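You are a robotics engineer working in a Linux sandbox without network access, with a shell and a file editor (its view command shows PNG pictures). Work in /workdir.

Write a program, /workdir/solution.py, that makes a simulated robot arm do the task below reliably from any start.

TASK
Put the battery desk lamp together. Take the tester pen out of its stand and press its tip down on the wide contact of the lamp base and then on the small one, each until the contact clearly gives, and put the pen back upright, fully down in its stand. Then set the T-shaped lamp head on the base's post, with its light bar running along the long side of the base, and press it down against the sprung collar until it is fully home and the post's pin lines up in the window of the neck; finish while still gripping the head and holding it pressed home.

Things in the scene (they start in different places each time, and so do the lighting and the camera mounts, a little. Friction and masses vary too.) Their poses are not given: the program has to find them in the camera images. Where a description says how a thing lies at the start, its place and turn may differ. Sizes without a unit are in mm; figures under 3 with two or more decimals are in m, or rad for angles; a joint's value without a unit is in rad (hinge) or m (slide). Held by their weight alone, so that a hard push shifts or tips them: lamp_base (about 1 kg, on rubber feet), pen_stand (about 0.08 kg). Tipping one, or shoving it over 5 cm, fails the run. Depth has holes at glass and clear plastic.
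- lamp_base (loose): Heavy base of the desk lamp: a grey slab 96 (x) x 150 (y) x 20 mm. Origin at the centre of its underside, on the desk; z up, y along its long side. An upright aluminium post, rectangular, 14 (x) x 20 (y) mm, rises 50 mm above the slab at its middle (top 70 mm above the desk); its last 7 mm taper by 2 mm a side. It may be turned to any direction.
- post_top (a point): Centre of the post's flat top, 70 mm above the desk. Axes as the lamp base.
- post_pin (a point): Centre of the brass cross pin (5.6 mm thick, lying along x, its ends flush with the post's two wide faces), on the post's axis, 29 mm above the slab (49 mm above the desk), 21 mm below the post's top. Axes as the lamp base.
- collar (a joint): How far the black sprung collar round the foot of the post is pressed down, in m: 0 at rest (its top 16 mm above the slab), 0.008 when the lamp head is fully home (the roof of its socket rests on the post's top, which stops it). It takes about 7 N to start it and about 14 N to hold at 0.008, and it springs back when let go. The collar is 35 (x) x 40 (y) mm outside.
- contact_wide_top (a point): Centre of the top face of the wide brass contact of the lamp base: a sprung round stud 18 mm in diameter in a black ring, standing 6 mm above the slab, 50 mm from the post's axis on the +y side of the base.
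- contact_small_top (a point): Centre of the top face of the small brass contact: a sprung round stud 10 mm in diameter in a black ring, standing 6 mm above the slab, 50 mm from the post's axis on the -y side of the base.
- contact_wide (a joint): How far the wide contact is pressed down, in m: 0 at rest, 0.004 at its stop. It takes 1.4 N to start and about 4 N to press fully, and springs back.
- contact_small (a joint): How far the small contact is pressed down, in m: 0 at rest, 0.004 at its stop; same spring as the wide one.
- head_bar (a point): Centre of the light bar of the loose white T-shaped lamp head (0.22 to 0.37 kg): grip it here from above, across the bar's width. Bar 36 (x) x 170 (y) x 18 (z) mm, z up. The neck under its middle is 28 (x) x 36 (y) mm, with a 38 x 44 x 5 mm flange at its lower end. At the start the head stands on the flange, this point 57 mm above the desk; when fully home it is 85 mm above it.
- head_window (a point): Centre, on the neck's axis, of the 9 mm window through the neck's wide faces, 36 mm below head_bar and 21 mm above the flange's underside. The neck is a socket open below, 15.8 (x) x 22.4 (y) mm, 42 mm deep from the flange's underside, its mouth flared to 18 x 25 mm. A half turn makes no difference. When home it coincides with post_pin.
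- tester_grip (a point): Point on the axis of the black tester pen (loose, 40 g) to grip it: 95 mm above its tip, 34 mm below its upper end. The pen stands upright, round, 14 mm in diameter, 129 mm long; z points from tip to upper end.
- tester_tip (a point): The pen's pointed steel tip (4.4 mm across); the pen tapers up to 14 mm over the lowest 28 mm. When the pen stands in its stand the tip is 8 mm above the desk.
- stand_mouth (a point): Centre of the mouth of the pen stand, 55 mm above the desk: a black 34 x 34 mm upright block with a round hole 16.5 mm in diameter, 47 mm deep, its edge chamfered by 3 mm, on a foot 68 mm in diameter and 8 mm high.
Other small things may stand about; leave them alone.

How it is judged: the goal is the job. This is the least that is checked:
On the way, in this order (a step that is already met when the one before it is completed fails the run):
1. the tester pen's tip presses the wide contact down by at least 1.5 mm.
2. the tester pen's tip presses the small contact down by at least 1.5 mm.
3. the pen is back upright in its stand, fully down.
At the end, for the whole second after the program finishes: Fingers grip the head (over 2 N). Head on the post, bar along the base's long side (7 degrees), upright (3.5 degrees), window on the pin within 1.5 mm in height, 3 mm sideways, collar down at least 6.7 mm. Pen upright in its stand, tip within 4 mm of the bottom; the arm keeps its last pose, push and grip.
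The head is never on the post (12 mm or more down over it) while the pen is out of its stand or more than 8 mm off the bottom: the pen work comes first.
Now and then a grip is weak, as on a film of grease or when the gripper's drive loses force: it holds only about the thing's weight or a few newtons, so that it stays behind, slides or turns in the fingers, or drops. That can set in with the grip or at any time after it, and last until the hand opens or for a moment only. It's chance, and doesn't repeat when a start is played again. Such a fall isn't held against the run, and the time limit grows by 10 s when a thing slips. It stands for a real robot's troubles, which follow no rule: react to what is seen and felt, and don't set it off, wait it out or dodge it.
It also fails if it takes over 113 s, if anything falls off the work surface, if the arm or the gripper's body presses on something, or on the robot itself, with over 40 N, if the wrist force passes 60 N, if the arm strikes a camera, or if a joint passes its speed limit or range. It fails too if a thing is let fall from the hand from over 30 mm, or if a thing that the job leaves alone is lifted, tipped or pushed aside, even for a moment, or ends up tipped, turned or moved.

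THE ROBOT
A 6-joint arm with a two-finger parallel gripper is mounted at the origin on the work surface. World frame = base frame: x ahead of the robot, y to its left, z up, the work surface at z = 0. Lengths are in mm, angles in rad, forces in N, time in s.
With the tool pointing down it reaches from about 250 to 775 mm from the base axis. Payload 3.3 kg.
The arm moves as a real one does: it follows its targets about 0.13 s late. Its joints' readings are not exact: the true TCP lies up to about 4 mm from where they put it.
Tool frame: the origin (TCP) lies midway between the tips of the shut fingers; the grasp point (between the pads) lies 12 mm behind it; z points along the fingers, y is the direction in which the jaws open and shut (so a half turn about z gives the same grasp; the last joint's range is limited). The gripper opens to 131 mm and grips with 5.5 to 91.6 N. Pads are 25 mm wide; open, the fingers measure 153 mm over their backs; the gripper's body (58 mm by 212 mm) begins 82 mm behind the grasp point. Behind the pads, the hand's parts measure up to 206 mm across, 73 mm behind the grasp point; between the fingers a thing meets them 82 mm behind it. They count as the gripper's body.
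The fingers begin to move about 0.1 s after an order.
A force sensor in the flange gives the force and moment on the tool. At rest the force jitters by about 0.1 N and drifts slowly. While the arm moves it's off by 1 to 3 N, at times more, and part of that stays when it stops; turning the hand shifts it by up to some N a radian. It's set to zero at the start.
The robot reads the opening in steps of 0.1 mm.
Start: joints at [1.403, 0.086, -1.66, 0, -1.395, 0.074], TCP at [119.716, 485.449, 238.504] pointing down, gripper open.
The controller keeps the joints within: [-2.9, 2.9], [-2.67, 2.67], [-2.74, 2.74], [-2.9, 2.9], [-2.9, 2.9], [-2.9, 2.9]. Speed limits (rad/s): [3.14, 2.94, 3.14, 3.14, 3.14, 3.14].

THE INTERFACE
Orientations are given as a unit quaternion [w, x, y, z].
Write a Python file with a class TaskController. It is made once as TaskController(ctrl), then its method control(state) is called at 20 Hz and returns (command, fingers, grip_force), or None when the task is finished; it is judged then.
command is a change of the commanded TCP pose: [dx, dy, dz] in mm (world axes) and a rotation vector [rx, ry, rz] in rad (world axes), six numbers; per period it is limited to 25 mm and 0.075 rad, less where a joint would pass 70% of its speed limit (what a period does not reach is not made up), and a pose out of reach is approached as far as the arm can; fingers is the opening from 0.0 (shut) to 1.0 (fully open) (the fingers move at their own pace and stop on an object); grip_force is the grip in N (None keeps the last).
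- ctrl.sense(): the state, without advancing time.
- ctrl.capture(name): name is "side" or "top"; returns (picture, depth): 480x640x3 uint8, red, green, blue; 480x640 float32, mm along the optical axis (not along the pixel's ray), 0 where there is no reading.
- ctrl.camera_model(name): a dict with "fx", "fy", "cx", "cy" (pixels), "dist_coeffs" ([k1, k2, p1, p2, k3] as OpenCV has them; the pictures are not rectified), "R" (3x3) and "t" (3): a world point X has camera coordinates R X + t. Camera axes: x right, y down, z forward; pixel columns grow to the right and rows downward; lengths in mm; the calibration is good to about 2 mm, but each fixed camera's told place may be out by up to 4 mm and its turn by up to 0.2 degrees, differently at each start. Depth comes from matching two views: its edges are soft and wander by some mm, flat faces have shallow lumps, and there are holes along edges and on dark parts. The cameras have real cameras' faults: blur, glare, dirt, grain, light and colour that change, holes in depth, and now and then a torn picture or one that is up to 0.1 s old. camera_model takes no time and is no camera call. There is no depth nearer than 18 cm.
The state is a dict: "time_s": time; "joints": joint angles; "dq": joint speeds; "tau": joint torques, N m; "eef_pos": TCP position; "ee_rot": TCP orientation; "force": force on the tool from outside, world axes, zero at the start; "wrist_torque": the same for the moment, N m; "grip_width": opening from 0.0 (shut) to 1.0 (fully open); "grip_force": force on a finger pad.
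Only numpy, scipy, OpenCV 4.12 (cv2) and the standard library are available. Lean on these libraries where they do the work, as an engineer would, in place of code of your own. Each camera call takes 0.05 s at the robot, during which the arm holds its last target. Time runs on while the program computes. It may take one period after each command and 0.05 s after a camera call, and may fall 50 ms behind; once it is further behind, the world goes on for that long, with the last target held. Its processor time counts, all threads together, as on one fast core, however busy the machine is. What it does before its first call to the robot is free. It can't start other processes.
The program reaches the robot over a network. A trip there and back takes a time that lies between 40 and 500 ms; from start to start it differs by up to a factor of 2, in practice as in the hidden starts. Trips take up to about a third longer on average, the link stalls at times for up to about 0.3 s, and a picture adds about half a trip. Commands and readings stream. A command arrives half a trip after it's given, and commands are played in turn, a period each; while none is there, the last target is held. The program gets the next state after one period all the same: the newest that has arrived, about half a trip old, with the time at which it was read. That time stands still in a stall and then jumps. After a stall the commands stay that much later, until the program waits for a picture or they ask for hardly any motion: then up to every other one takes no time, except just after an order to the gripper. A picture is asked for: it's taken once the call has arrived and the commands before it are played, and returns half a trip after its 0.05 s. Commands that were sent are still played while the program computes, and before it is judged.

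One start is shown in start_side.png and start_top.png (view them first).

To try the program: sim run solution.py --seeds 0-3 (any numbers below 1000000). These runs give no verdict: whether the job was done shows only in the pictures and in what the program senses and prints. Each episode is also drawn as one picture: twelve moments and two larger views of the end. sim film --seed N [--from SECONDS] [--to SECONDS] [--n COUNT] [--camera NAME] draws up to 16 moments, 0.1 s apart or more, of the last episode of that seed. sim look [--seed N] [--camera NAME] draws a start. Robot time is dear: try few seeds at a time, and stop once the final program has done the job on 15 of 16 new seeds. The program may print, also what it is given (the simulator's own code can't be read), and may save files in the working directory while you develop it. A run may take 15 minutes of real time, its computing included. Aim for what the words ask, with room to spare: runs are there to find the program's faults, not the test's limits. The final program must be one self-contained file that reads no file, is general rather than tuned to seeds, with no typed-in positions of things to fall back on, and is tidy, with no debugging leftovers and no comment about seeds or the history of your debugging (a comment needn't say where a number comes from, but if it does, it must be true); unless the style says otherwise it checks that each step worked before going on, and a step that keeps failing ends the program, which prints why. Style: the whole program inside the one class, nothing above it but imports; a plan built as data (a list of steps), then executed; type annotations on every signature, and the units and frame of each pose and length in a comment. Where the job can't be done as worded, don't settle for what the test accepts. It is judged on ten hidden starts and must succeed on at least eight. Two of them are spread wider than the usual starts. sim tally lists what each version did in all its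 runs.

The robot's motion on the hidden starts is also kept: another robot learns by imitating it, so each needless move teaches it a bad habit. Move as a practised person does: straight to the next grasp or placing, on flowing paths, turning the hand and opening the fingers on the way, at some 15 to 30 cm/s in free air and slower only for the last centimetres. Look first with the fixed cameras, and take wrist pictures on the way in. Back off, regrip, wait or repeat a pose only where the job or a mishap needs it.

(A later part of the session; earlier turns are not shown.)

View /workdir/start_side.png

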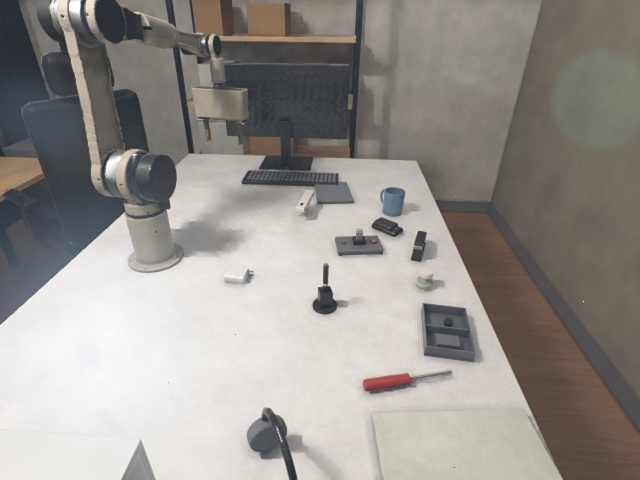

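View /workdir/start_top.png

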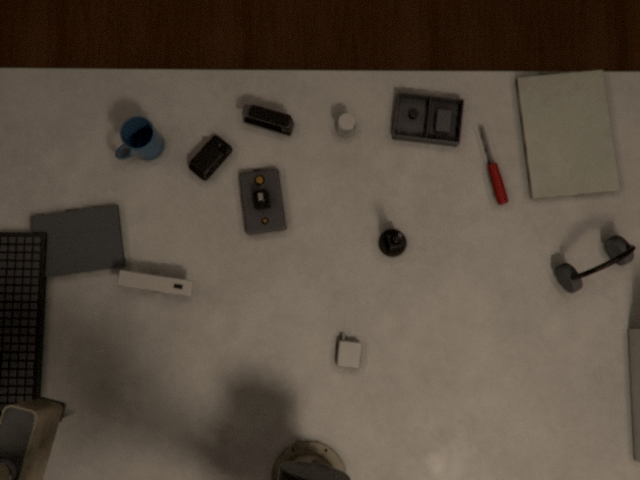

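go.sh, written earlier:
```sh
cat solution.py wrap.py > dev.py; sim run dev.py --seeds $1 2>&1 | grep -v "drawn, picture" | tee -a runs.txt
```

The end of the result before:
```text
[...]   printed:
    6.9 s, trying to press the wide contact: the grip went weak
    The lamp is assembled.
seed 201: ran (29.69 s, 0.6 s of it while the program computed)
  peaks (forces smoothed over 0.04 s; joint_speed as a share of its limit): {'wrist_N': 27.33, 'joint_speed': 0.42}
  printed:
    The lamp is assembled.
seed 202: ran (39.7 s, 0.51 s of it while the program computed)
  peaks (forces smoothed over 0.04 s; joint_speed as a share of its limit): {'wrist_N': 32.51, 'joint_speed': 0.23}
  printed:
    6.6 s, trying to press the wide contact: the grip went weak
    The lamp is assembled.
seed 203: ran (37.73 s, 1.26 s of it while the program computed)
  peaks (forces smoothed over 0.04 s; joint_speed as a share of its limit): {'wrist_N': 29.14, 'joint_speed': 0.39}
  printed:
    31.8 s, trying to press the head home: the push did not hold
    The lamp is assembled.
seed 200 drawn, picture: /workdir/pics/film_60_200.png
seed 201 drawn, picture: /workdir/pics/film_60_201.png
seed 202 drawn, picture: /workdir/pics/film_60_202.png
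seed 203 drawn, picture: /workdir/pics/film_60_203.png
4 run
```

```bash
cd /workdir && cat > ends.py <<'E'
import sys,cv2,numpy as np
ims=[cv2.imread(f)[675:] for f in sys.argv[1:]]
cv2.imwrite('pics/s.png',np.vstack(ims))
E
python3 ends.py pics/film_60_20{0,1,2,3}.png; sim film --seed 203 --from 29 --to 37.7 --n 12 --camera side; sim film --seed 202 --from 5 --to 17 --n 12 --camera side
```

View /workdir/pics/s.png

```text
picture: /workdir/pics/part_2_203.png
picture: /workdir/pics/part_3_202.png
```

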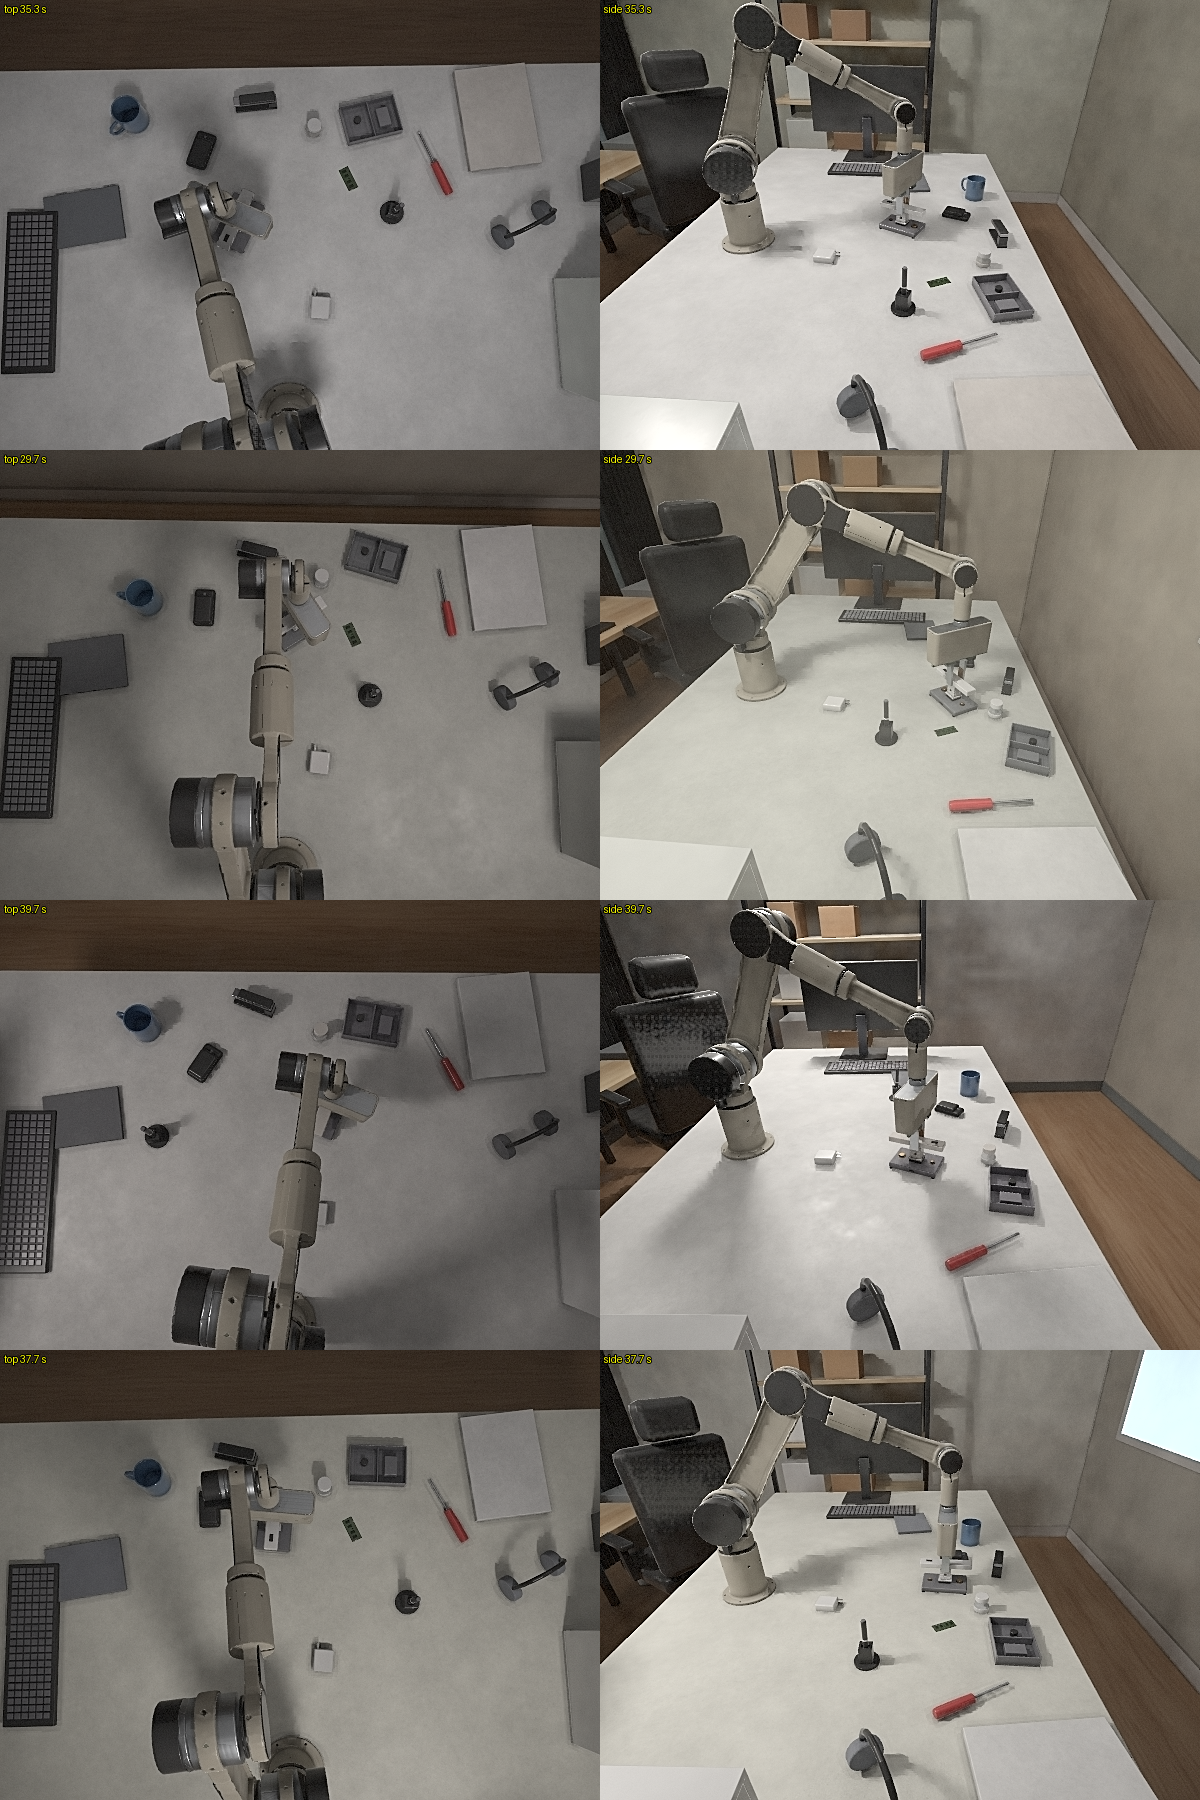

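```bash
cd /workdir && bash go.sh 202-203
```

View /workdir/pics/part_3_202.png

```text
seed 202: ran (31.42 s, 0.58 s of it while the program computed)
  peaks (forces smoothed over 0.04 s; joint_speed as a share of its limit): {'wrist_N': 32.95, 'joint_speed': 0.23}
  printed:
    The lamp is assembled.
    log 27834187055
seed 203: ran (32.35 s, 0.38 s of it while the program computed)
  peaks (forces smoothed over 0.04 s; joint_speed as a share of its limit): {'wrist_N': 28.14, 'joint_speed': 0.39}
  printed:
    The lamp is assembled.
    log 27834797873
2 run
```

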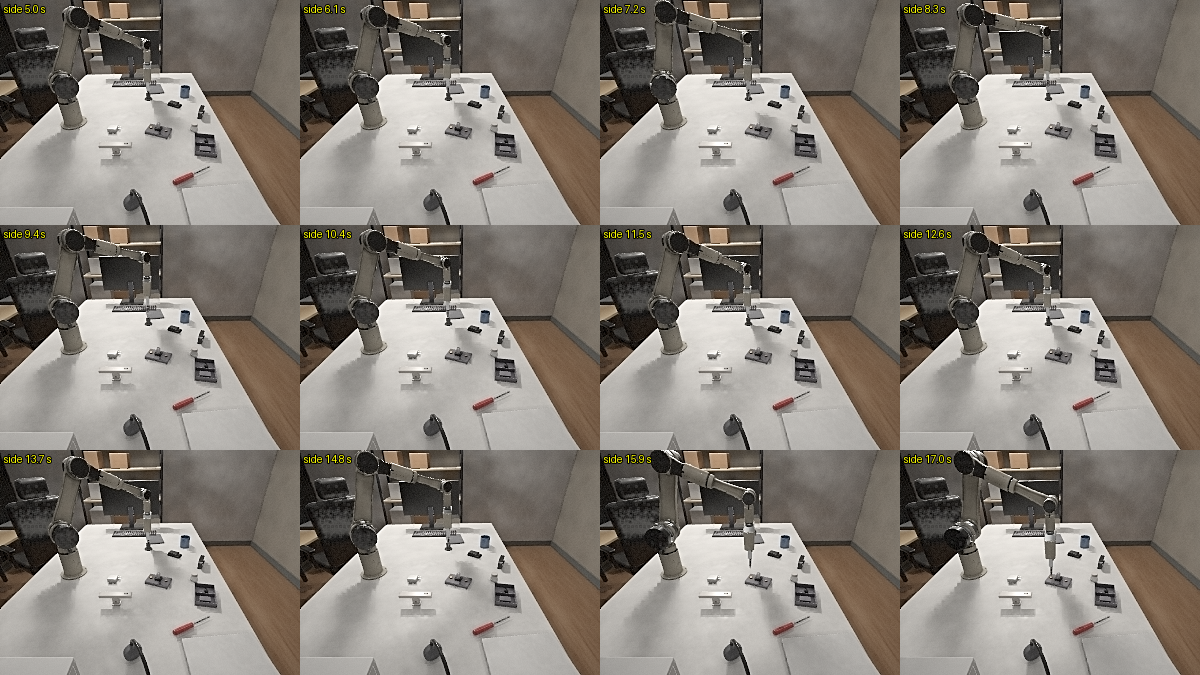

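```bash
cd /workdir && python3 - <<'E'
import pickle,numpy as np
for i in (27834187055,27834797873):
    L=pickle.load(open(f'data/r{i}.pkl','rb'))['log']
    g=[s['grip_force'] for s,p,o,n in L if n.startswith(('press_wide','press_small'))]
    print(i,'pen grip min/max',min(g),max(g),'end Fz',[round(s['force'][2],1) for s,*_ in L[-12:]])
E
sim run solution.py --seeds 204-209
```

```text
27834187055 pen grip min/max 17.976140342652798 17.982398997992277 end Fz [np.float64(19.0), np.float64(21.4), np.float64(23.0), np.float64(24.0), np.float64(26.0), np.float64(28.0), np.float64(31.1), np.float64(32.7), np.float64(32.3), np.float64(32.5), np.float64(32.2), np.float64(32.5)]
27834797873 pen grip min/max 17.950489204376936 17.953246738761663 end Fz [np.float64(17.9), np.float64(19.6), np.float64(21.3), np.float64(22.7), np.float64(24.4), np.float64(26.7), np.float64(27.7), np.float64(27.2), np.float64(27.5), np.float64(27.5), np.float64(27.3), np.float64(27.7)]
seed 204: ran (30.03 s, 0.8 s of it while the program computed)
  peaks (forces smoothed over 0.04 s; joint_speed as a share of its limit): {'wrist_N': 27.27, 'joint_speed': 0.27}
  printed:
    The lamp is assembled.
seed 205: ran (36.23 s, 0.99 s of it while the program computed)
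  peaks (forces smoothed over 0.04 s; joint_speed as a share of its limit): {'wrist_N': 31.07, 'joint_speed': 0.32}
  printed:
    7.6 s, trying to press the wide contact: the grip went weak
    The lamp is assembled.
seed 206: ran (31.02 s, 1.11 s of it while the program computed)
  peaks (forces smoothed over 0.04 s; joint_speed as a share of its limit): {'wrist_N': 29.96, 'joint_speed': 0.26}
  printed:
    The lamp is assembled.
seed 207: ran (46.67 s, 1.03 s of it while the program computed)
  peaks (forces smoothed over 0.04 s; joint_speed as a share of its limit): {'wrist_N': 26.5, 'joint_speed': 0.28}
  printed:
    9.7 s, trying to press the wide contact: the pen met no stop
    36.1 s, trying to set the head on the post: the grip went weak
    The lamp is assembled.
seed 208: ran (27.2 s, 0.85 s of it while the program computed)
  peaks (forces smoothed over 0.04 s; joint_speed as a share of its limit): {'wrist_N': 31.09, 'joint_speed': 0.22}
  printed:
    The lamp is assembled.
seed 209: ran (32.65 s, 0.93 s of it while the program computed)
  peaks (forces smoothed over 0.04 s; joint_speed as a share of its limit): {'wrist_N': 29.82, 'joint_speed': 0.43}
  printed:
    The lamp is assembled.
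seed 204 drawn, picture: /workdir/pics/film_68_204.png
seed 205 drawn, picture: /workdir/pics/film_68_205.png
seed 206 drawn, picture: /workdir/pics/film_68_206.png
seed 207 drawn, picture: /workdir/pics/film_68_207.png
seed 208 drawn, picture: /workdir/pics/film_68_208.png
seed 209 drawn, picture: /workdir/pics/film_68_209.png
6 run
```

```bash
cd /workdir && python3 ends.py pics/film_68_20{4,5,6,8,9}.png
```

View /workdir/pics/s.png

View /workdir/pics/film_68_207.png

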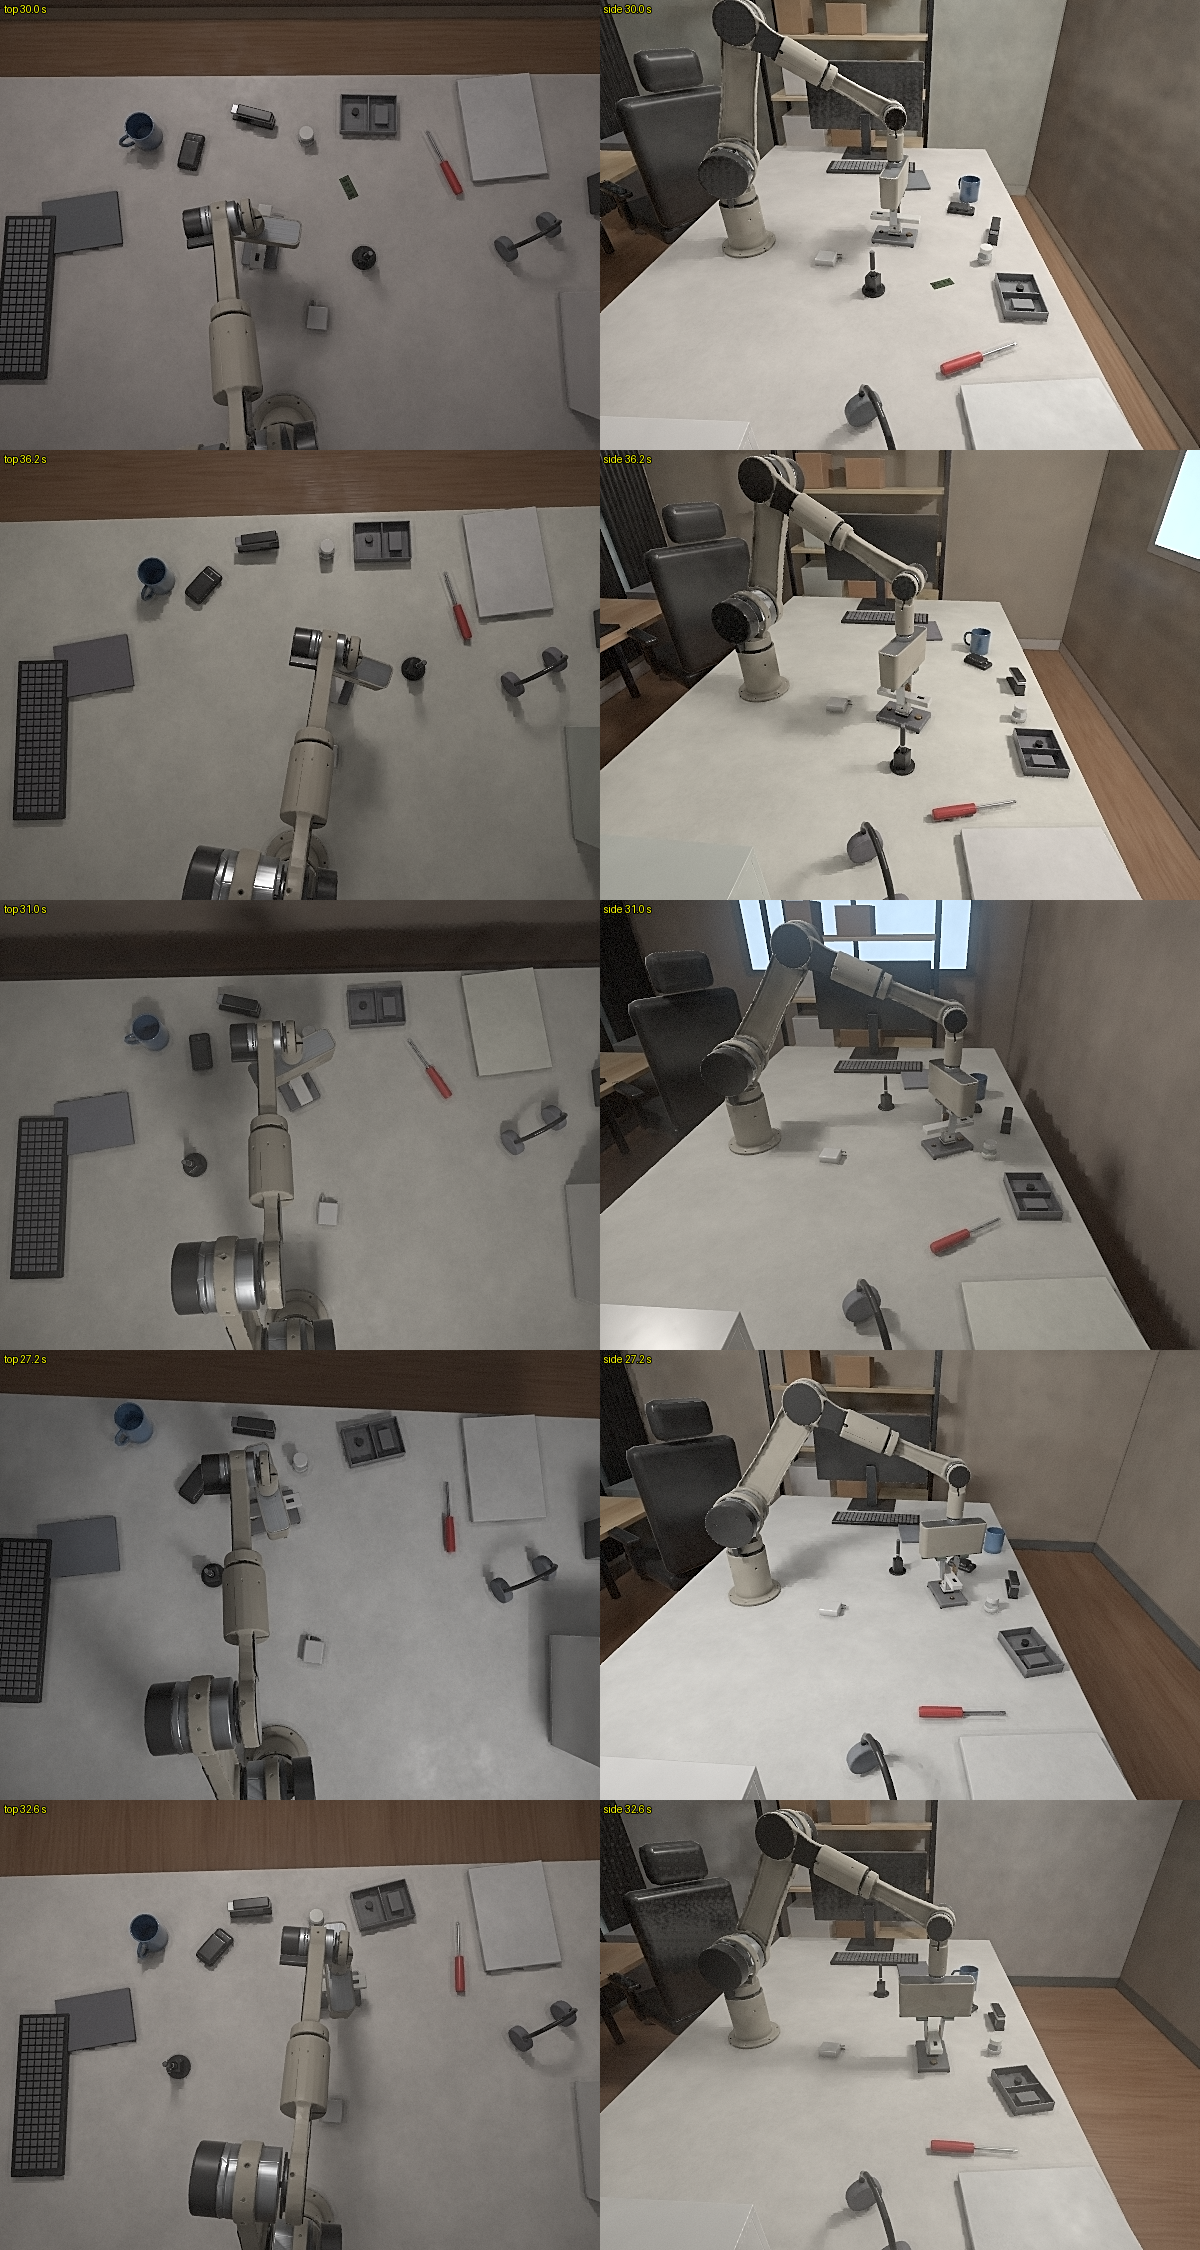

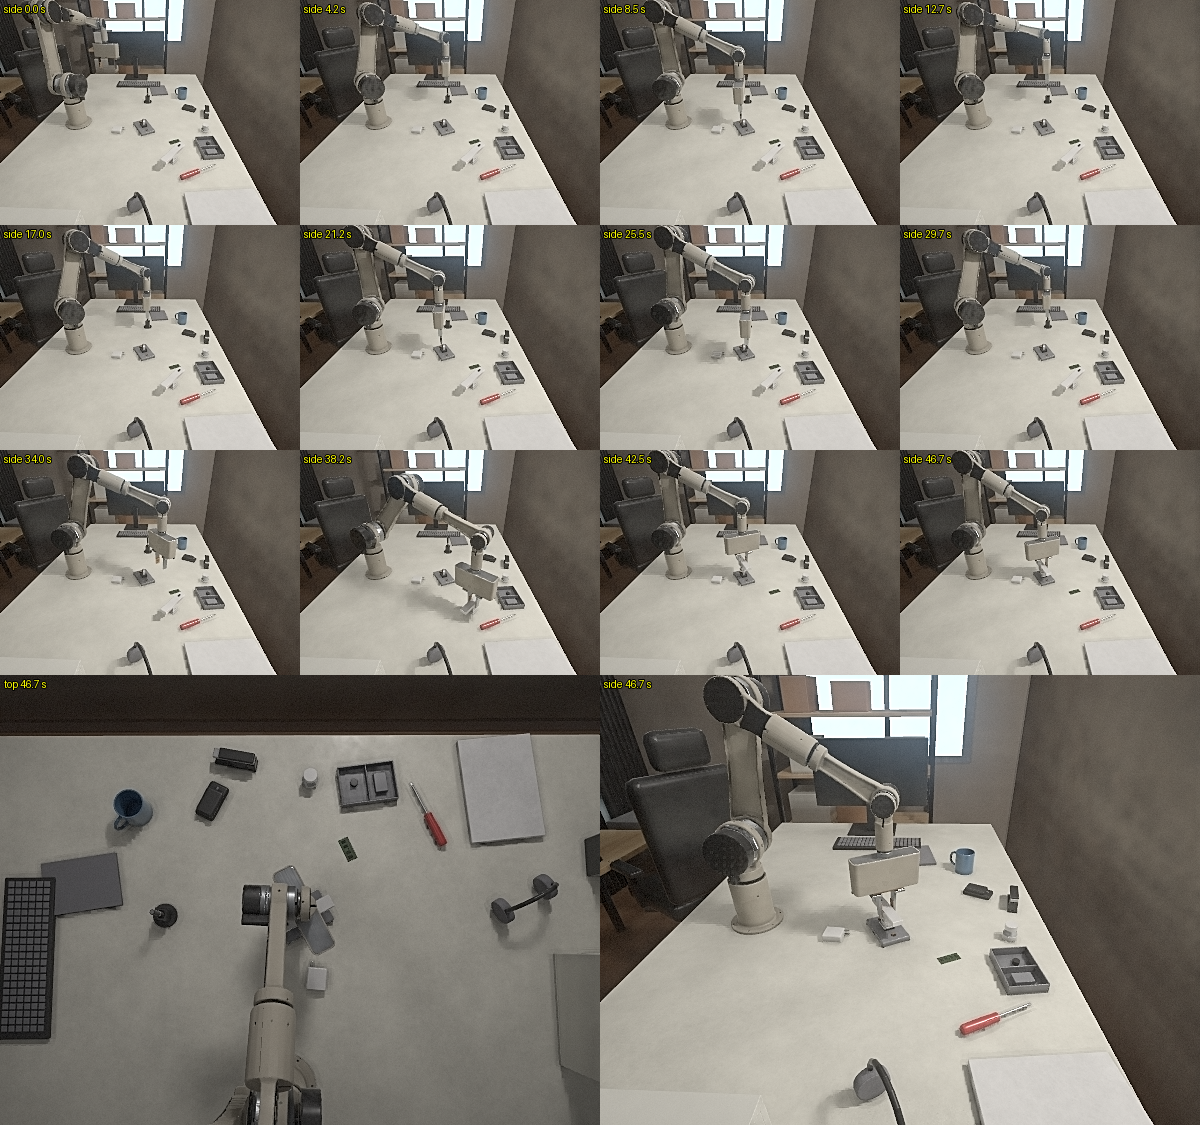

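```bash
cd /workdir && sim run solution.py --seeds 210-215 && python3 ends.py $(ls pics/film_*_21[0-5].png)
```

View /workdir/pics/s.png

```text
seed 210: ran (30.47 s, 0.54 s of it while the program computed)
  peaks (forces smoothed over 0.04 s; joint_speed as a share of its limit): {'wrist_N': 29.54, 'joint_speed': 0.31}
  printed:
    The lamp is assembled.
seed 211: ran (34.7 s, 0.47 s of it while the program computed)
  peaks (forces smoothed over 0.04 s; joint_speed as a share of its limit): {'wrist_N': 28.54, 'joint_speed': 0.44}
  printed:
    6.7 s, trying to press the wide contact: the grip went weak
    The lamp is assembled.
seed 212: ran (30.17 s, 0.47 s of it while the program computed)
  peaks (forces smoothed over 0.04 s; joint_speed as a share of its limit): {'wrist_N': 30.74, 'joint_speed': 0.22}
  printed:
    The lamp is assembled.
seed 213: ran (30.9 s, 1.07 s of it while the program computed)
  peaks (forces smoothed over 0.04 s; joint_speed as a share of its limit): {'wrist_N': 29.63, 'joint_speed': 0.26}
  printed:
    The lamp is assembled.
seed 214: ran (32.92 s, 1.02 s of it while the program computed)
  peaks (forces smoothed over 0.04 s; joint_speed as a share of its limit): {'wrist_N': 28.3, 'joint_speed': 0.32}
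  printed:
    6.1 s, trying to press the wide contact: the grip went weak
    The lamp is assembled.
seed 215: ran (41.27 s, 1.04 s of it while the program computed)
  peaks (forces smoothed over 0.04 s; joint_speed as a share of its limit): {'wrist_N': 31.16, 'joint_speed': 0.3}
  printed:
    23.6 s, trying to set the head on the post: the grip went weak
    The lamp is assembled.
seed 210 drawn, picture: /workdir/pics/film_74_210.png
seed 211 drawn, picture: /workdir/pics/film_74_211.png
seed 212 drawn, picture: /workdir/pics/film_74_212.png
seed 213 drawn, picture: /workdir/pics/film_74_213.png
seed 214 drawn, picture: /workdir/pics/film_74_214.png
seed 215 drawn, picture: /workdir/pics/film_74_215.png
6 run
```

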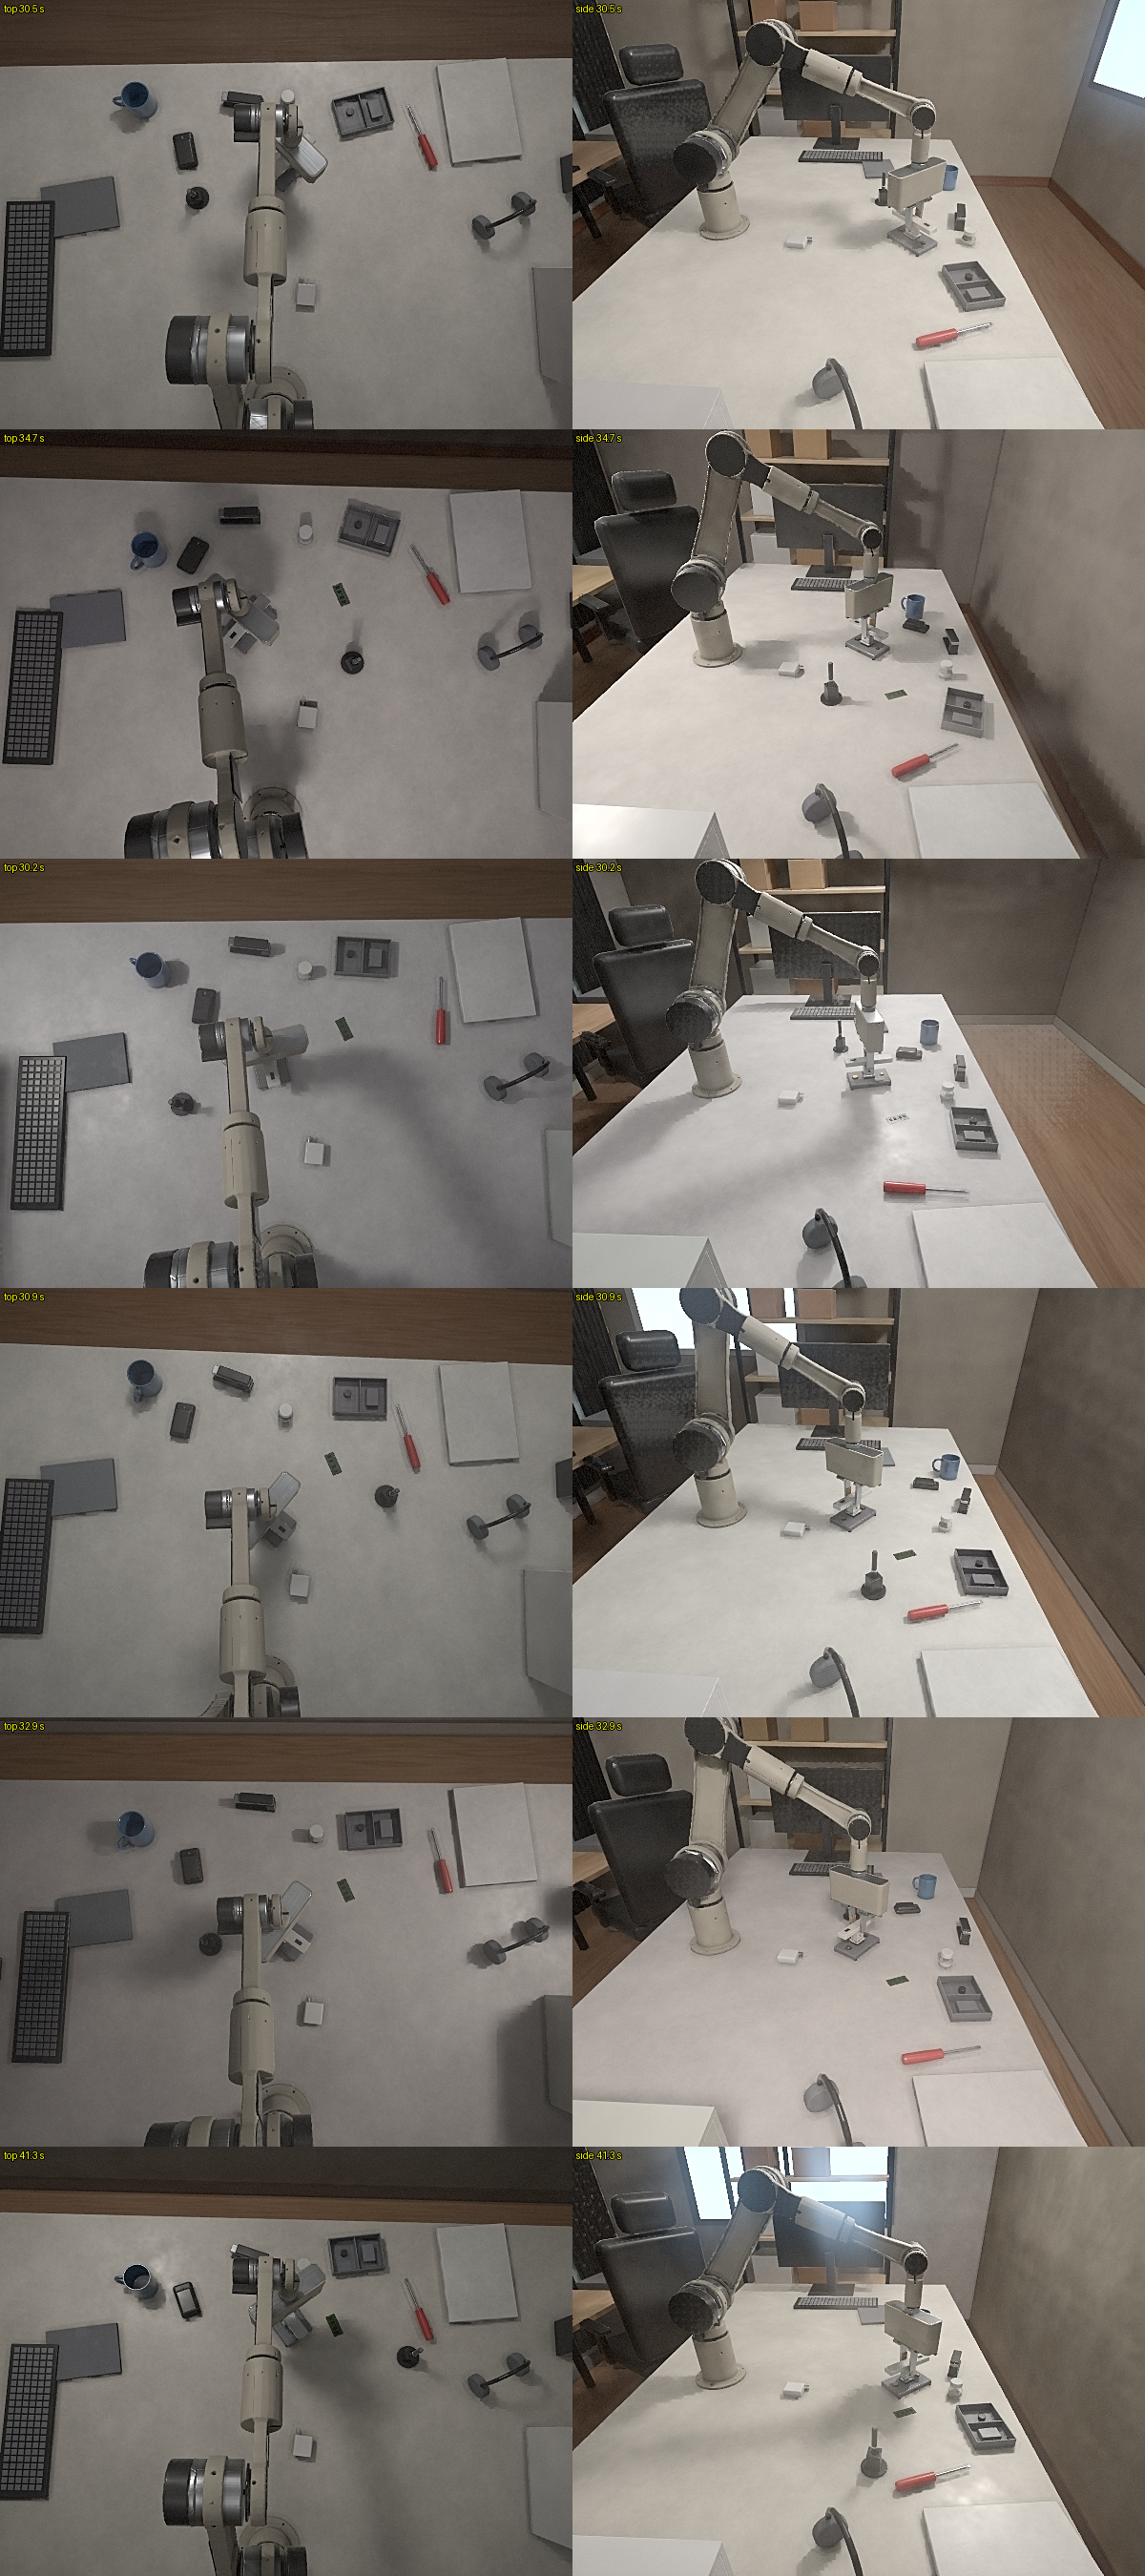

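```bash
cd /workdir && sim film --seed 215 --from 22 --to 37 --n 16 --camera side; cp $(ls -t pics/part_*_215.png | head -1) pics/s.png; python3 - <<'E'
import pickle,glob,numpy as np
for f in sorted(glob.glob('data/r*.pkl')):
    L=pickle.load(open(f,'rb'))['log']
    ev=[(round(s['time_s'],2),round(s['grip_force'],1)) for s,p,o,n in L if n.startswith(('press_wide','press_small','press_contact')) and o==0 and s['grip_force']<0.8*18]
    if ev: print(f,len(ev),ev[:5])
E
sim tally; grep -n -i -E "seed|debug|todo|open\(" solution.py; wc -l solution.py
```

View /workdir/pics/s.png

```text
picture: /workdir/pics/part_4_215.png
data/r24019521275.pkl 15 [(5.28, 3.1), (5.33, 1.1), (5.38, 1.0), (5.43, 0.9), (5.48, 0.9)]
data/r24360274846.pkl 95 [(16.07, 13.7), (16.12, 10.9), (16.18, 10.6), (16.23, 10.6), (16.27, 10.6)]
data/r25412793892.pkl 3 [(8.67, 0.1), (8.72, 0.0), (8.77, 0.0)]
data/r25412849604.pkl 5 [(6.78, 0.5), (6.83, 0.0), (6.88, 0.0), (60.32, 5.6), (60.37, 2.7)]
data/r25413265838.pkl 3 [(8.15, 0.0), (8.2, 0.0), (8.25, 0.0)]
data/r25922582635.pkl 3 [(8.38, 0.0), (8.42, 0.0), (8.47, 0.0)]
data/r26098682416.pkl 3 [(9.24, 13.4), (9.3, 4.0), (9.35, 3.6)]
data/r27092717928.pkl 3 [(7.88, 4.5), (7.93, 3.5), (7.98, 3.4)]
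versions 1-6: 35 runs
version 7, devi.py: 3 runs, on seeds 8-10; peak wrist force 29 N, highest fall 52 mm, largest shift of a thing to be left alone 0 mm
version 8, devi.py: 1 runs, on seeds 8; peak wrist force 32 N, highest fall 50 mm, largest shift of a thing to be left alone 0 mm
version 9, devi.py: 3 runs, on seeds 9-11; peak wrist force 30 N, highest fall 36 mm, largest shift of a thing to be left alone 0 mm
version 10, devi.py: 2 runs, on seeds 12-13; peak wrist force 8 N, highest fall 42 mm, largest shift of a thing to be left alone 0 mm
version 11, devi.py: 3 runs, on seeds 9-11; peak wrist force 32 N, highest fall 35 mm, largest shift of a thing to be left alone 0 mm
version 12, devi.py: 1 runs, on seeds 16; peak wrist force 31 N, highest fall 38 mm, largest shift of a thing to be left alone 0 mm
version 13, devi.py: 1 runs, on seeds 17; peak wrist force 15 N, highest fall 0 mm, largest shift of a thing to be left alone 0 mm
version 14, devi.py: 1 runs, on seeds 17; peak wrist force 15 N, highest fall 0 mm, largest shift of a thing to be left alone 0 mm
version 15, devi.py: 2 runs, on seeds 17-18; peak wrist force 30 N, highest fall 1 mm, largest shift of a thing to be left alone 0 mm
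version 16, solution.py: 4 runs, on seeds 100-103; peak wrist force 32 N, highest fall 0 mm, largest shift of a thing to be left alone 0 mm
version 17, solution.py as it stands: 16 runs, on seeds 200-215; peak wrist force 32 N, highest fall 0 mm, largest shift of a thing to be left alone 0 mm
version 18, dev.py: 2 runs, on seeds 202-203; peak wrist force 33 N, highest fall 0 mm, largest shift of a thing to be left alone 0 mm
894 solution.py
```

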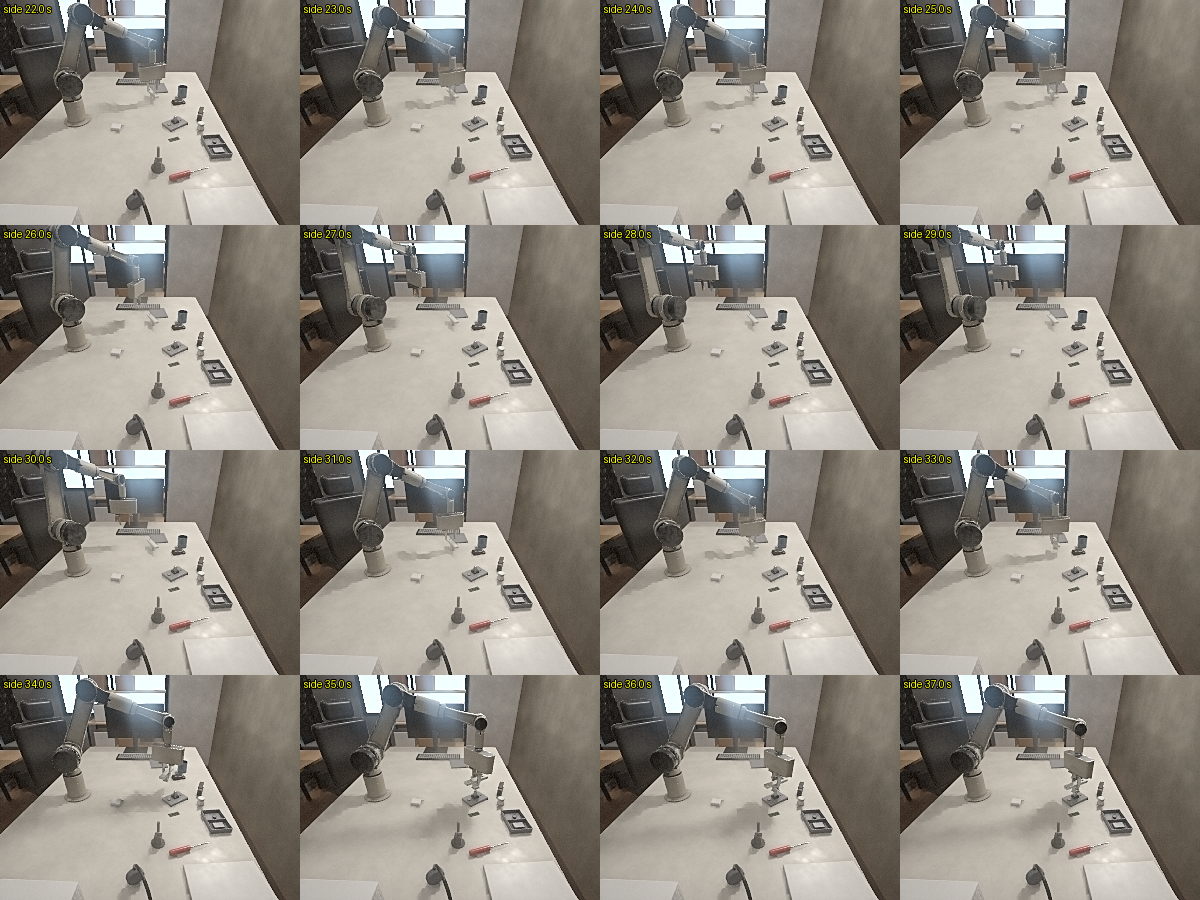

